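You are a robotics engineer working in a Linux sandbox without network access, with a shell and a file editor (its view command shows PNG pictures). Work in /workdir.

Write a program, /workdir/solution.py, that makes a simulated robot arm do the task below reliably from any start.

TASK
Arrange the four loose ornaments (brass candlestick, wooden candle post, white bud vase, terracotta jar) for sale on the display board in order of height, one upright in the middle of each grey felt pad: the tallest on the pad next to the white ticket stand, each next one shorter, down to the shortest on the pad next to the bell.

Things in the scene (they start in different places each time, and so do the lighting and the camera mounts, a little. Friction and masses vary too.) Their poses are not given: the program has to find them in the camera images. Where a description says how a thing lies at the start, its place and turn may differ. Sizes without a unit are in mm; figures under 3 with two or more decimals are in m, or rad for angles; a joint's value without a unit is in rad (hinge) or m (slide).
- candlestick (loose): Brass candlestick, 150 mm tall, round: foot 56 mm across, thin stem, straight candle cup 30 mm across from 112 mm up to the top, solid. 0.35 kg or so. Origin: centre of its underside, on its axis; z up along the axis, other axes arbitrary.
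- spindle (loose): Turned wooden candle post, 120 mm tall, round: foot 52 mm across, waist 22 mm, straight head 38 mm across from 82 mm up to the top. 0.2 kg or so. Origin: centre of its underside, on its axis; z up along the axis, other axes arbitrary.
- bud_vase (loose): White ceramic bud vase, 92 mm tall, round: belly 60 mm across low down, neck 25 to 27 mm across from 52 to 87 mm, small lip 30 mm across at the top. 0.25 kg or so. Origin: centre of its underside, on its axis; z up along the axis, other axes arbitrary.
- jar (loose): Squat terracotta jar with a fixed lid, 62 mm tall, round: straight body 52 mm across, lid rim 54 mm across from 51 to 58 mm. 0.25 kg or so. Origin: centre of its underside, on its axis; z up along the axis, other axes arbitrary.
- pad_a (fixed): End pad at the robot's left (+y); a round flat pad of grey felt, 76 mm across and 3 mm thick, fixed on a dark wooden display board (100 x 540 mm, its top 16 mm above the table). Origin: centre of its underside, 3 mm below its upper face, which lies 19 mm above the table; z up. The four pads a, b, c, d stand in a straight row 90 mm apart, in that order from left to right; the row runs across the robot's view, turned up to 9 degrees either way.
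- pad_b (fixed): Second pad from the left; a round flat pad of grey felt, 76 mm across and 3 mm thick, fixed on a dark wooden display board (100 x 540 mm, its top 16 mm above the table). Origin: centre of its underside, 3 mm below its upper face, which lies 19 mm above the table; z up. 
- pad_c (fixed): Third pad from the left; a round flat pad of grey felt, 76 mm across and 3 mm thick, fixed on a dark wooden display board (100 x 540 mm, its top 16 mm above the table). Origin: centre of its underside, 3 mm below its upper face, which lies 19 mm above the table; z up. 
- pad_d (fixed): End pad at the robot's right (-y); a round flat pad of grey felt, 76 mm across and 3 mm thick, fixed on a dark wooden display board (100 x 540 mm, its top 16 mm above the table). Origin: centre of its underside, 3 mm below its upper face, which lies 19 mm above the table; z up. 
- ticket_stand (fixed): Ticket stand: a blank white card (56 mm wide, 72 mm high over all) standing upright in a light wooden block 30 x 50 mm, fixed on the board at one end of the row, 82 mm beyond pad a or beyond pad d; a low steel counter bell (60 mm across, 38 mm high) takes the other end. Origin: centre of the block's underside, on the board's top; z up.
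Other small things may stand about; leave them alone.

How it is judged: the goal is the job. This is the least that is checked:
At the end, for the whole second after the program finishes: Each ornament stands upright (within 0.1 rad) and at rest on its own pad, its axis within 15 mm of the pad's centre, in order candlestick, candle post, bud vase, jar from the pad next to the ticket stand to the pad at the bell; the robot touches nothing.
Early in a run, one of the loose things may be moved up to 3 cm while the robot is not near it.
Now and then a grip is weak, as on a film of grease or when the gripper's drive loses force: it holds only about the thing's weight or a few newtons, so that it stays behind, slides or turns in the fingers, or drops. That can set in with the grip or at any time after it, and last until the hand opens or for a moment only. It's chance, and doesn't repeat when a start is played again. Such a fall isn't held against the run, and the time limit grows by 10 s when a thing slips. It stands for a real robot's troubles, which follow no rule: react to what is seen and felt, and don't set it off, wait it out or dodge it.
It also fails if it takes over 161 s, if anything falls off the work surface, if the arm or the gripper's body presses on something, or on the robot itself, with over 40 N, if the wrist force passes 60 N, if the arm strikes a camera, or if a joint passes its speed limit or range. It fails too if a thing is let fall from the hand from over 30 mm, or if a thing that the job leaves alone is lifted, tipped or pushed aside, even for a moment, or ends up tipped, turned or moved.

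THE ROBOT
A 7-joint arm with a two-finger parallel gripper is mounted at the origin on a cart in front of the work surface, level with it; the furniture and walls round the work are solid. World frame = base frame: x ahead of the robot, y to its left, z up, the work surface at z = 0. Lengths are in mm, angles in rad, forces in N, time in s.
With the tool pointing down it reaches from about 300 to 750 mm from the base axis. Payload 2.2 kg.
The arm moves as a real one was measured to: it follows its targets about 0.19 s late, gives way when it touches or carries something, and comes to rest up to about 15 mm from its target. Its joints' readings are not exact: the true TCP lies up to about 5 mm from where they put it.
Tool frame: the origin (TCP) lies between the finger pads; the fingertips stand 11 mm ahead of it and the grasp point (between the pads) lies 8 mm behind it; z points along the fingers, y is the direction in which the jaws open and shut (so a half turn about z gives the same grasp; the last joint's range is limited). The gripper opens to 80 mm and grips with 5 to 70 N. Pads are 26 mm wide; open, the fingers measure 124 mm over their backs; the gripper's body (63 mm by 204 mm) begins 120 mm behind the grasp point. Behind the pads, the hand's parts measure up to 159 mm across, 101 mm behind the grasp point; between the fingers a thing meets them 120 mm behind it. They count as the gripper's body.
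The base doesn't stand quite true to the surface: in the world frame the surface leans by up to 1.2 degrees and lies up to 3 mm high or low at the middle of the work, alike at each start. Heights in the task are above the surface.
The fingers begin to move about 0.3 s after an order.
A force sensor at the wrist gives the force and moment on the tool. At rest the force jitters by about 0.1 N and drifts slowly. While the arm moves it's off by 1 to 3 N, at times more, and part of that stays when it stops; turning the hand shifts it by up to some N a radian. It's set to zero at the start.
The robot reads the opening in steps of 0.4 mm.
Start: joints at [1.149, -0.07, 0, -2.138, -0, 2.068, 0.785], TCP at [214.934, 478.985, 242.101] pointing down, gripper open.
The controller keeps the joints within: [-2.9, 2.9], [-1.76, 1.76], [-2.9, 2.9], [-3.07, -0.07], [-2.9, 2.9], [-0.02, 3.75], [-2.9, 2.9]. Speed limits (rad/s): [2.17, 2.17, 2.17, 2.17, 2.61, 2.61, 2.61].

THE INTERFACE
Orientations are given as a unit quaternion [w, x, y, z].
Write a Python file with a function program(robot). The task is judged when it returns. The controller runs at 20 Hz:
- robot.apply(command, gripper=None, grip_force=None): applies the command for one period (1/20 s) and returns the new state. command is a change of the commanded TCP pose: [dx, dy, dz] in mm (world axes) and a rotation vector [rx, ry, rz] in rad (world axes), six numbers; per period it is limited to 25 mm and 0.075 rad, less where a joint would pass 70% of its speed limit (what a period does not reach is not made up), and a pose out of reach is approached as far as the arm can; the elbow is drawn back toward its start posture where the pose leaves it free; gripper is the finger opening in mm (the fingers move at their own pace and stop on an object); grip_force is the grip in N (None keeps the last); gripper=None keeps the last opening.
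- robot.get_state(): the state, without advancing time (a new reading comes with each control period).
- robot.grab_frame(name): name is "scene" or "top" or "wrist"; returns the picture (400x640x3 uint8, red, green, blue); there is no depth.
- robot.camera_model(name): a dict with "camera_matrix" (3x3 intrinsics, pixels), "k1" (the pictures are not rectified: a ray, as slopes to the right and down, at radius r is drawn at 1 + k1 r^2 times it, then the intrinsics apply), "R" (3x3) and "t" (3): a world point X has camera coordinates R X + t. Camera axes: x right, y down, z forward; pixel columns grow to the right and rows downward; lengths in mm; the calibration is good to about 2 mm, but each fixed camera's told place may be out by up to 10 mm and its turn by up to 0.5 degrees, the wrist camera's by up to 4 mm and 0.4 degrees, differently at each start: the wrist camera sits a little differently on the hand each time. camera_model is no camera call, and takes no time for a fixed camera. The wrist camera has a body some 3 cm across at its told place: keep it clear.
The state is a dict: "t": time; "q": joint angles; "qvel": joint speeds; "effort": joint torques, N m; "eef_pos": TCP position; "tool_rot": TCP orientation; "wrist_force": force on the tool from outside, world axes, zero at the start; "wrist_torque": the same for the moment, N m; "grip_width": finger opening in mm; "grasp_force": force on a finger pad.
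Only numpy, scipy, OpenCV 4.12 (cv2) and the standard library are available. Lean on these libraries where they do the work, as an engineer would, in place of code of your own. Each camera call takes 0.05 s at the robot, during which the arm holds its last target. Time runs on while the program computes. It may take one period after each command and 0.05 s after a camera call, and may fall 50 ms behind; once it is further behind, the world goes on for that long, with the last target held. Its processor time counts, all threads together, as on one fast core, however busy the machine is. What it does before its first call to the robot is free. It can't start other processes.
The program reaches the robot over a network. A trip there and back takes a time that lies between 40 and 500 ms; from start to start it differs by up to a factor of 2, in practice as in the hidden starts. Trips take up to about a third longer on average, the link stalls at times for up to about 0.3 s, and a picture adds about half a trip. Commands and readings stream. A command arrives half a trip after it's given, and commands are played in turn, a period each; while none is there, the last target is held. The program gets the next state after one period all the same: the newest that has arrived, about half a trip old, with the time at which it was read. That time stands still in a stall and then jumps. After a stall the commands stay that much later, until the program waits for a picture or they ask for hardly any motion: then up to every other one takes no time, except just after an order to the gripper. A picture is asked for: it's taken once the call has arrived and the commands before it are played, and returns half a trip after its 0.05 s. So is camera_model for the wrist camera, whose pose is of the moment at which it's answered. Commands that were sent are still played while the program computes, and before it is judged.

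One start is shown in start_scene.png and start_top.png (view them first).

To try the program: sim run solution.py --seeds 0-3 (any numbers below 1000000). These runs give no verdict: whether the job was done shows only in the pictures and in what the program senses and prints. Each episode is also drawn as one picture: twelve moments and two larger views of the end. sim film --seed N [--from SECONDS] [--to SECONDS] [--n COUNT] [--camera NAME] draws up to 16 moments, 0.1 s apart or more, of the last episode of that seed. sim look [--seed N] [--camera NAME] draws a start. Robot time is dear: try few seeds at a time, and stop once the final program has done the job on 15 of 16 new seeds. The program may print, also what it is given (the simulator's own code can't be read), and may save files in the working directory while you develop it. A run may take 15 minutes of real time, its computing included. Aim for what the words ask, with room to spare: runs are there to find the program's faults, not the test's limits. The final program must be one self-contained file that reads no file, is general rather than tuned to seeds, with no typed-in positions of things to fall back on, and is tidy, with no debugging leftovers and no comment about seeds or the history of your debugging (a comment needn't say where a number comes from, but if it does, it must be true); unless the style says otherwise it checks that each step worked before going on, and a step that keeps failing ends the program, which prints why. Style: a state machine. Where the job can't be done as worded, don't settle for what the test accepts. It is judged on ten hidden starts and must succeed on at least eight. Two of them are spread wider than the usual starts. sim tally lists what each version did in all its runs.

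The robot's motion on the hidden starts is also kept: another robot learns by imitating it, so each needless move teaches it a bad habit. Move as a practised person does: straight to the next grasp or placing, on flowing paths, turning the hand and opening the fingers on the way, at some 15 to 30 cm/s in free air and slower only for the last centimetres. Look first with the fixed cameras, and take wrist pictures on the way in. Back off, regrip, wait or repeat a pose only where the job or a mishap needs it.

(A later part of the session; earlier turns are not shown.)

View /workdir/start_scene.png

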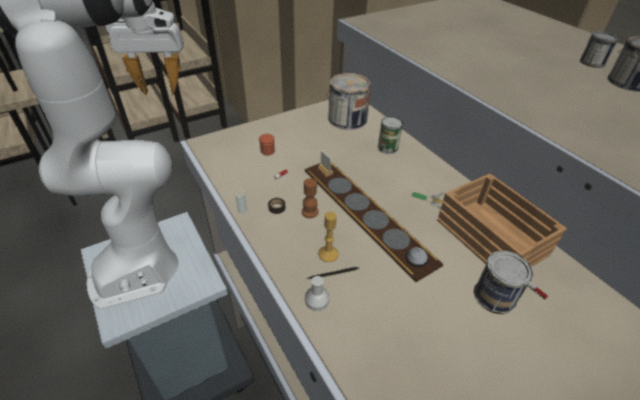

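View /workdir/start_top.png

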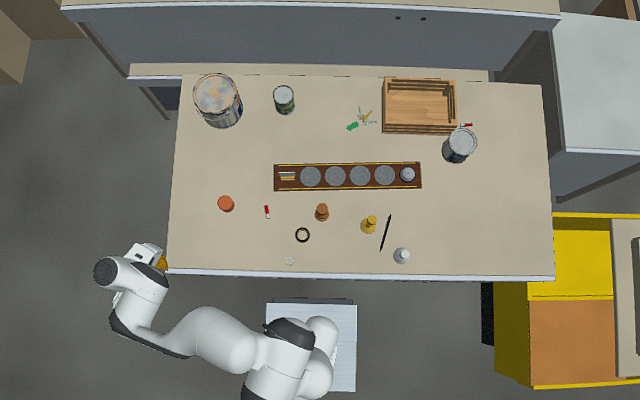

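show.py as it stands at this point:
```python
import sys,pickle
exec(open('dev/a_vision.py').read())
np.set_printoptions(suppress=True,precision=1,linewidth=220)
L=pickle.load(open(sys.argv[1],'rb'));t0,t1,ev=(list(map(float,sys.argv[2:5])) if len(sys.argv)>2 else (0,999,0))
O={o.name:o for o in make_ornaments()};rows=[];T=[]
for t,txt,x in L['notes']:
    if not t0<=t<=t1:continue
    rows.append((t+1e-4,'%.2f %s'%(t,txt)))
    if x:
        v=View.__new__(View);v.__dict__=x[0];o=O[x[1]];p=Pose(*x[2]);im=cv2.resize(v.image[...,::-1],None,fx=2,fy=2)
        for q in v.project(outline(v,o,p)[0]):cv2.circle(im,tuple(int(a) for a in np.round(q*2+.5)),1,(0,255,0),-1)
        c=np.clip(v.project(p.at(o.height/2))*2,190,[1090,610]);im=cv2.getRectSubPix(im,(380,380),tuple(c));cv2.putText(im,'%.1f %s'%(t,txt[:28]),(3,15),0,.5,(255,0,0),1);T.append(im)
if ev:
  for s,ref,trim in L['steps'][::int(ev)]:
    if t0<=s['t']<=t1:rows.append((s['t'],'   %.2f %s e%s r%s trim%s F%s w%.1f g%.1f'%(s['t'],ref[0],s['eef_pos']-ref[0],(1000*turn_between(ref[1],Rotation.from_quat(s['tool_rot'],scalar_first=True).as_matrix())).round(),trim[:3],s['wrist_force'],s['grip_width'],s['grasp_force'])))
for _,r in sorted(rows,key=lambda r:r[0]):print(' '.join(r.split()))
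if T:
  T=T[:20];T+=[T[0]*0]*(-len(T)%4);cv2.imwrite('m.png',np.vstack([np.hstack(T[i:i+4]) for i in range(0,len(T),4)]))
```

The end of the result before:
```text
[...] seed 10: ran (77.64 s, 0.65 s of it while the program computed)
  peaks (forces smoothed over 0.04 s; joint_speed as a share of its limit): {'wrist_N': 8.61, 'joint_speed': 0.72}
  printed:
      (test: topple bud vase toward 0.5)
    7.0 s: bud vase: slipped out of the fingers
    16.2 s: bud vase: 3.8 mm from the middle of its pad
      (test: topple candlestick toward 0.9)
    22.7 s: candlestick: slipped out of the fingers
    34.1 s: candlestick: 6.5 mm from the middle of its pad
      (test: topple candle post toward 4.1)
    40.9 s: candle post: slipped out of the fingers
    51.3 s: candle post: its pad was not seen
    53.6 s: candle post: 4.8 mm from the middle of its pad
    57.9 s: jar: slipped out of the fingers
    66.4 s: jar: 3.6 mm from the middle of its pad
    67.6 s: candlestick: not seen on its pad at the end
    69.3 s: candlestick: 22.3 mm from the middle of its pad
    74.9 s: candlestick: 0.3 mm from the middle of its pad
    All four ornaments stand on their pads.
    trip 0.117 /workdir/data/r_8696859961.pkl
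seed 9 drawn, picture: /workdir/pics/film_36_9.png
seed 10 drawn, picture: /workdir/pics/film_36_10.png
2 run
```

```bash
cd /workdir; wc -l dev/*; python3 show.py data/r_8260469074.pkl 7 99 0; cp m.png m1.png; python3 show.py data/r_8497821145.pkl 7 99 0;cp m.png m3.png;  python3 show.py data/r_8696859961.pkl 20 99 0; cp m.png m2.png; python3 show.py data/r_8458017997.pkl 22 64.1 0; python3 -c "
import cv2,numpy as np,pickle
cv2.imwrite('m.png',np.vstack([cv2.imread(f) for f in('m1.png','m3.png','m.png')]))
for f in (8260469074,8497821145):
  L=pickle.load(open('data/r_%d.pkl'%f,'rb'));print(L['board'],L['items'],L['steps'][-1][0]['q'])"; sim film --seed 8 --from 21 --to 38 --n 16
```

View /workdir/m.png

View /workdir/m2.png

```text
  436 dev/a_vision.py
  280 dev/b_motion.py
  512 dev/c_job.py
   49 dev/d_debug.py
 1277 total
7.39 == lose candlestick
7.59 == search candlestick
9.03 spot 0.50 0.96 Pose(base=([548.85, 115.32, 24.83]), axis=([-0.99, 0.12, -0.1 ]))
9.03 == approach candlestick
12.86 == grasp candlestick
13.78 track candlestick 0.78 0.94 Pose(base=([549.85, 135.06, 30.77]), axis=([-0.99, 0.11, -0.13]))
13.78 track jar 0.51 0.85 Pose(base=([484.45, 228.61, -0.38]), axis=([-0.01, 0.01, 1. ]))
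15.94 == carry candlestick
8.01 == search candlestick
9.47 spot 0.85 0.88 Pose(base=([453.91, 276.18, 32.45]), axis=([-0.96, -0.25, -0.14]))
9.47 == approach candlestick
22.89 == search candlestick
24.68 spot 0.62 0.93 Pose(base=([502.04, 78.41, 27.32]), axis=([ 0.39, 0.92, -0.09]))
24.68 == approach candlestick
26.65 == grasp candlestick
26.98 track candlestick 0.88 0.92 Pose(base=([503.16, 66.15, 27.39]), axis=([ 0.39, 0.91, -0.11]))
28.79 == carry candlestick
31.49 == set_down candlestick
31.73 load 0.89 0 0 Pose(base=([-107.59, -0. , 65.96]), axis=([ 0.89, 0. , -0.47])) Pose(base=([-103.83, -1.2 , 65.93]), axis=([ 0.87, 0.01, -0.5 ]))
31.73 board Board(centre=([646.25, -12.69, 19.8 ]), angle=(-0.07670411203567157))
33.23 == release candlestick
34.07 released 0.87 Pose(base=([ 637.19, -152.36, 13.19]), axis=([-0.03, 0.02, 1. ]))
34.07 board Board(centre=([648.37, -11.79, 15.12]), angle=(-0.060588855300015544))
34.07 == choose candlestick
34.07 == approach candle post
36.27 == grasp candle post
36.51 track candle post 0.89 0.96 Pose(base=([ 399.1 , -377.87, -0.58]), axis=([0. , 0.02, 1. ]))
38.11 == carry candle post
41.12 == search candle post
43.14 spot 0.79 0.92 Pose(base=([ 390.59, -408.98, 29.94]), axis=([-0.63, -0.77, -0.11]))
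43.14 == approach candle post
45.58 == grasp candle post
45.83 track candle post 0.77 0.52 Pose(base=([ 380.26, -404. , 23.39]), axis=([-0.65, -0.76, -0.06]))
47.63 == carry candle post
51.03 == set_down candle post
51.27 load 0.96 0 0.15 Pose(base=([-62.92, 0. , 71.5 ]), axis=([ 0.7 , -0. , -0.72])) Pose(base=([-65.2 , -0.85, 87.23]), axis=([ 0.63, 0. , -0.77]))
51.27 board None
51.27 == set_down candle post
51.49 load 0.96 0 0 Pose(base=([-65.2 , -0.85, 87.23]), axis=([ 0.63, 0. , -0.77])) Pose(base=([-66.12, -1.2 , 88.61]), axis=([ 0.64, 0. , -0.77]))
51.49 board Board(centre=([645.92, 5.78, 14.97]), angle=(-0.04578834126592264))
52.89 == release candle post
53.63 released 0.89 Pose(base=([647.41, -39.28, 12.84]), axis=([-0.06, 0.05, 1. ]))
53.63 board Board(centre=([647.61, 9.73, 18.14]), angle=(-0.05999252775693995))
53.63 == choose candle post
53.63 == approach jar
55.38 == grasp jar
55.63 track jar 0.96 0.96 Pose(base=([ 436.75, -122.51, -0.76]), axis=([ 0.03, -0.01, 1. ]))
57.17 == carry jar
57.92 == lose jar
58.09 == search jar
59.42 spot 0.96 0.98 Pose(base=([ 440.09, -127.08, -1.1 ]), axis=([0.01, 0. , 1. ]))
59.42 == approach jar
60.29 == grasp jar
60.52 track jar 0.95 0.88 Pose(base=([ 438.58, -123.95, -0.02]), axis=([-0. , 0.01, 1. ]))
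62.02 == carry jar
64.23 == set_down jar
64.47 load 0.97 0 0 Pose(base=([ 1.1 , 0. , 40.82]), axis=([-0.01, -0. , -1. ])) Pose(base=([ 0.08, -0.34, 41.66]), axis=([ 0.02, 0. , -1. ]))
64.47 board Board(centre=([657.81, 5. , 23.2 ]), angle=(-0.06064906939767713))
65.67 == release jar
66.42 released 0.92 Pose(base=([668.35, 136.98, 18.35]), axis=([ 0.02, -0. , 1. ]))
66.42 board Board(centre=([657.72, 4.81, 22.85]), angle=(-0.06007837550581184))
66.42 == choose jar
66.42 == finish jar
67.62 final candlestick 0.23 0.17 [15.49 5.04 -3.03]
67.62 == search candlestick
69.31 spot 0.51 0.95 Pose(base=([ 638.55, -155.1 , 19.85]), axis=([-0.01, 0.02, 1. ]))
69.31 released 0.94 Pose(base=([ 638.14, -155.1 , 15.21]), axis=([-0.01, 0.02, 1. ]))
69.31 board Board(centre=([645.57, 1.75, 20.14]), angle=(-0.06905205310148976))
69.31 == approach candlestick
70.23 == grasp candlestick
70.47 track candlestick 0.60 0.98 Pose(base=([ 638.46, -156.4 , 14.7 ]), axis=([-0.01, 0.02, 1. ]))
72.06 == carry candlestick
73.11 == set_down candlestick
73.36 load 0.97 0 0 Pose(base=([ 0.8 , 0. , 125.62]), axis=([-0.01, -0. , -1. ])) Pose(base=([ -1.47, 0.96, 123.63]), axis=([-0.02, -0.01, -1. ]))
73.36 board Board(centre=([645.03, 1.22, 19.21]), angle=(-0.06984292336795124))
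74.21 == release candlestick
74.93 released 0.94 Pose(base=([ 636.18, -131.86, 17.03]), axis=([-0.02, 0.02, 1. ]))
74.93 board Board(centre=([644.36, 2.82, 19.22]), angle=(-0.06316539930635788))
74.93 == choose candlestick
74.93 == finish candlestick
76.16 final candlestick 0.97 0.02 [ 0.69 -2.39 -5.48]
76.16 final candle post 0.95 -0.18 [-12.95 0.22 -5.42]
76.16 final bud vase 0.89 0.54 [ -6.31 11.51 -13.75]
76.16 final jar 0.80 0.63 [ -8.54 4.42 -11.94]
22.14 == lose candle post
22.33 == search candle post
23.86 spot 0.60 0.92 Pose(base=([553.07, 9.34, 34.02]), axis=([ 0.92, 0.39, -0. ]))
23.86 == approach candle post
25.19 == grasp candle post
25.53 track candle post 0.67 0.84 Pose(base=([549.17, 7.98, 23.82]), axis=([0.93, 0.36, 0.1 ]))
27.54 == carry candle post
29.74 == set_down candle post
30.22 load 0.90 0 0 Pose(base=([-82.64, -0. , 57.64]), axis=([ 0.91, 0. , -0.42])) Pose(base=([-80.33, 0.04, 59.85]), axis=([ 0.88, 0. , -0.47]))
30.22 board Board(centre=([671.64, -42.36, 29.07]), angle=(0.13483910155545845))
30.98 == release candle post
31.88 released 0.11 Pose(base=([643.1 , 8.53, 13.57]), axis=([-0., 0., 1.]))
31.88 == search candle post
33.92 spot 0.59 0.47 Pose(base=([653.8 , -3.77, 28.84]), axis=([-0.04, -0.01, 1. ]))
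34.41 spot top 0.65 Pose(base=([ 793.93, -373.57, 26.45]), axis=([ 0. , 1. , -0.06]))
34.41 == approach candle post
36.89 == grasp candle post
37.24 track candle post 0.53 0.44 Pose(base=([ 805.72, -363.98, 31.11]), axis=([-0.06, 1. , 0.02]))
37.24 == search candle post
39.58 spot 0.57 0.49 Pose(base=([ 863.43, -267.01, 40.72]), axis=([-0.99, -0.02, -0.1 ]))
40.19 spot top 0.67 Pose(base=([646.19, -3.07, 19. ]), axis=([0., 0., 1.]))
40.19 == approach candle post
41.81 == grasp candle post
42.16 track candle post 0.57 0.73 Pose(base=([657.06, -4.43, 28.38]), axis=([0.01, 0.01, 1. ]))
43.95 == carry candle post
44.94 == set_down candle post
45.31 load 1.00 0 0 Pose(base=([-1.8 , 0. , 96.76]), axis=([ 0.02, -0. , -1. ])) Pose(base=([ -4.73, 0.74, 106.52]), axis=([-0.01, -0.01, -1. ]))
45.31 board Board(centre=([679.64, -45.55, 23.56]), angle=(0.11953085811281018))
46.56 == release candle post
47.47 released 0.98 Pose(base=([676.46, 0.71, 18.01]), axis=([-0.02, 0.02, 1. ]))
47.47 board Board(centre=([679.47, -43.88, 25.54]), angle=(0.12456877134154781))
47.47 == choose candle post
47.47 == approach bud vase
49.98 == grasp bud vase
50.33 track bud vase 0.69 0.76 Pose(base=([345.56, 248.16, -0.02]), axis=([-0.01, 0.01, 1. ]))
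52.17 == carry bud vase
54.28 == lose bud vase
54.48 == search bud vase
56.19 spot 0.71 0.78 Pose(base=([524.41, 72.24, 34. ]), axis=([ 0.91, 0.38, -0.15]))
56.19 == approach bud vase
57.77 == grasp bud vase
58.25 track bud vase 0.65 0.86 Pose(base=([531.58, 68.92, 37.83]), axis=([ 0.88, 0.41, -0.25]))
60.40 == carry bud vase
63.20 == set_down bud vase
63.63 load 1.00 0 0 Pose(base=([-73.42, 0. , 11.62]), axis=([ 1. , 0. , -0.1])) Pose(base=([-75.45, -0.35, 10.71]), axis=([ 0.99, 0. , -0.1 ]))
63.63 board None
63.63 == set_down bud vase
63.98 load 1.00 0 0 Pose(base=([-75.45, -0.35, 10.71]), axis=([ 0.99, 0. , -0.1 ])) Pose(base=([-75.53, -0.59, 11.06]), axis=([ 0.99, 0. , -0.11]))
63.98 board None
63.98 == set_down bud vase
(array([647.76263101,  35.58552999,  19.        ]), np.float64(-0.07636316305457204)) [(0, (array([549.84735969, 135.05869451,  30.76724354]), array([-0.98513886,  0.11000245, -0.13191241]))), (1, (array([ 522.24843578, -163.58301782,    0.        ]), array([0., 0., 1.]))), (2, (array([ 562.95287149, -309.75005504,    0.        ]), array([0., 0., 1.]))), (3, (array([ 4.84452055e+02,  2.28612461e+02, -3.83651988e-01]), array([-0.01182071,  0.0088348 ,  0.9998911 ])))] [ 0.20524018  0.11221463  0.01478091 -2.67055703 -1.41537877  3.02644724
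 -0.63127819]
(array([642.29381615,  13.28872188,  19.        ]), np.float64(0.08125220134922598)) [(3, (array([453.91259247, 276.17574618,  32.44891058]), array([-0.95690729, -0.2548914 , -0.13913597]))), (2, (array([439.84435573,  23.95339384,   0.        ]), array([0., 0., 1.]))), (1, (array([ 442.11701475, -375.51171188,    0.        ]), array([0., 0., 1.]))), (0, (array([ 427.17362051, -118.16274789,    0.        ]), array([0., 0., 1.])))] [ 0.58810352 -0.15912557 -0.03309439 -2.65723812 -0.84123536  2.88688588
  1.51978913]
picture: /workdir/pics/part_0_8.png
```

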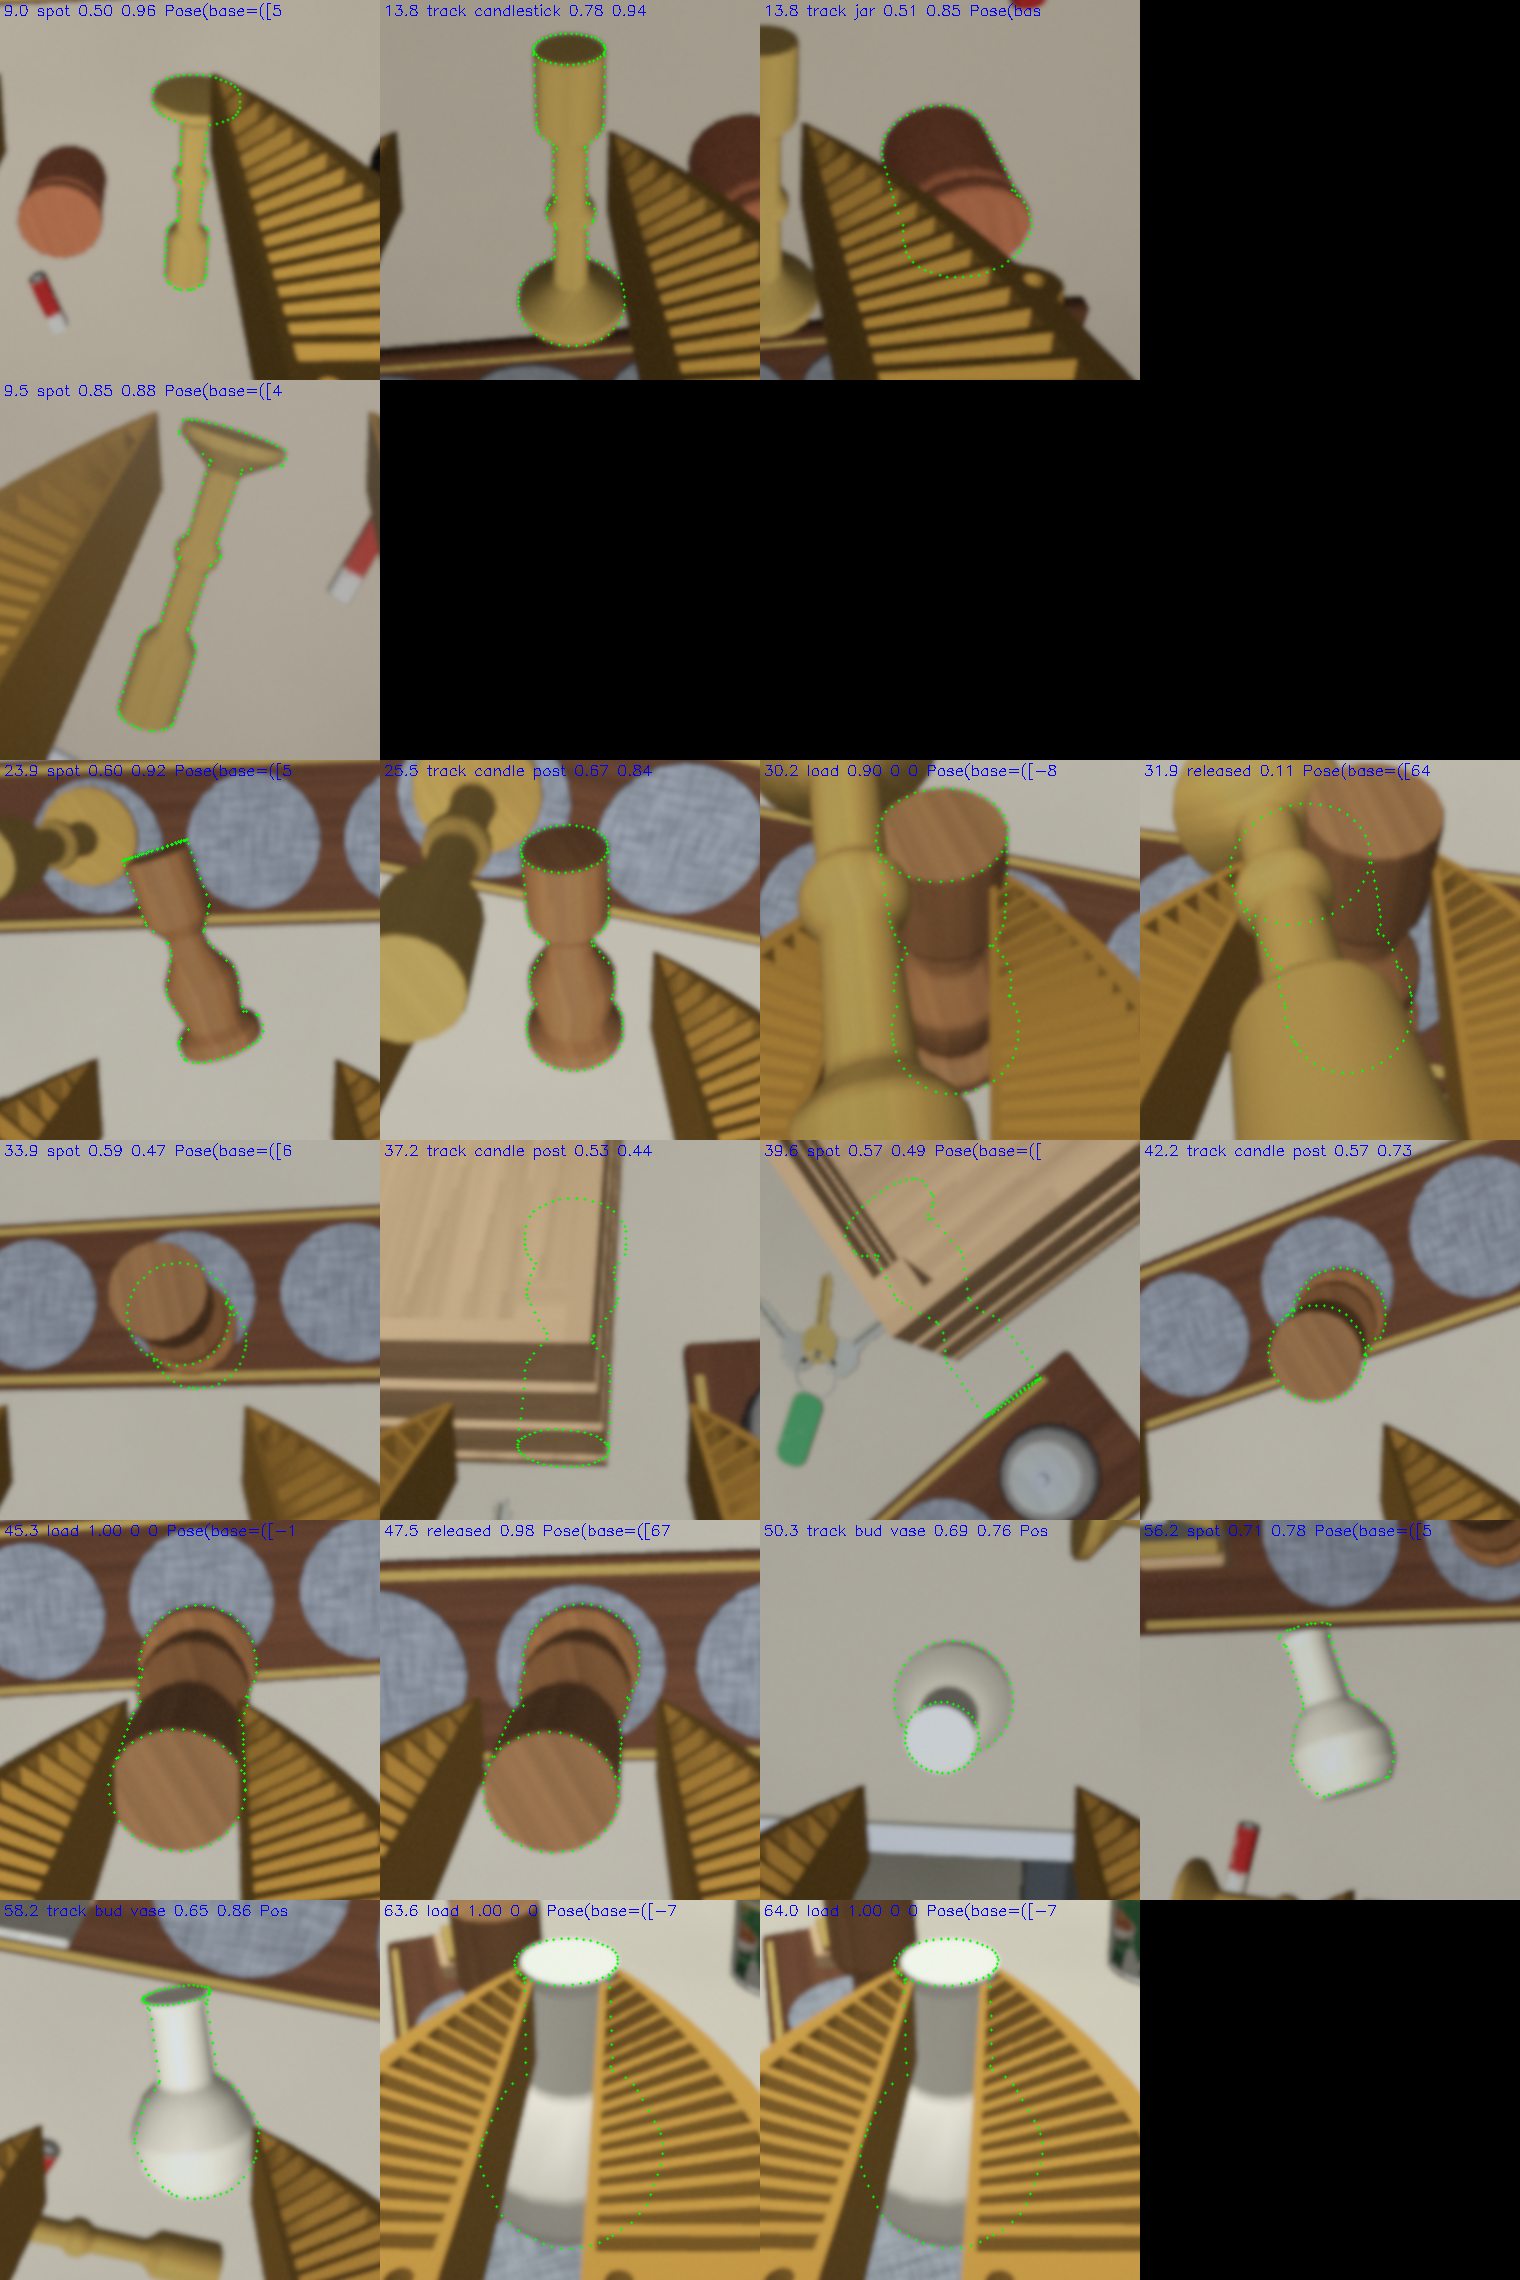

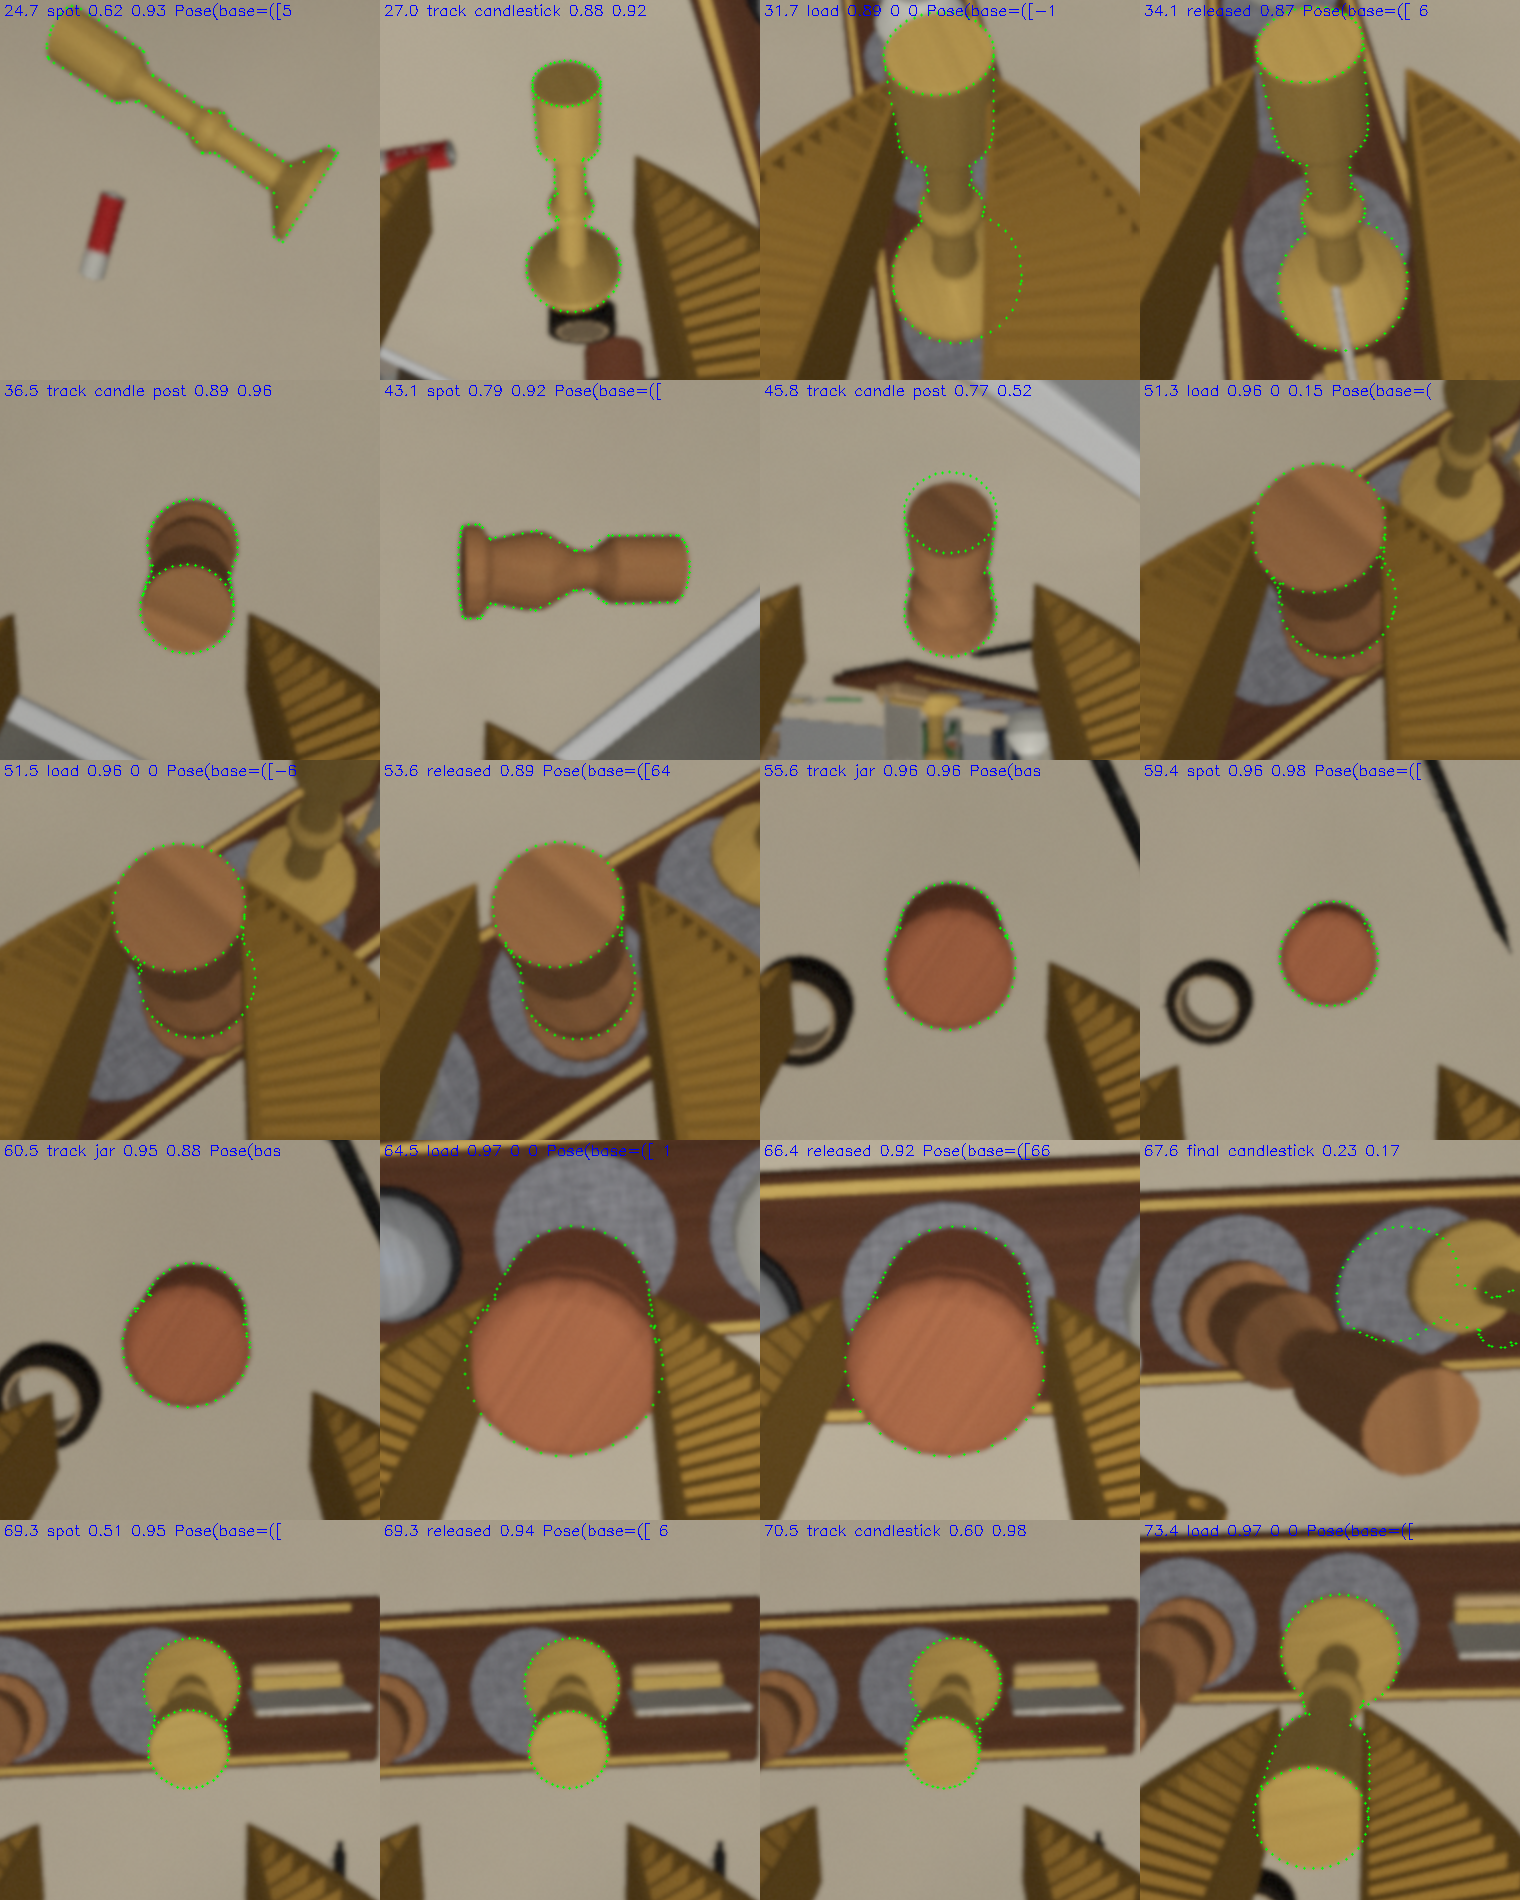

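View /workdir/pics/part_0_8.png

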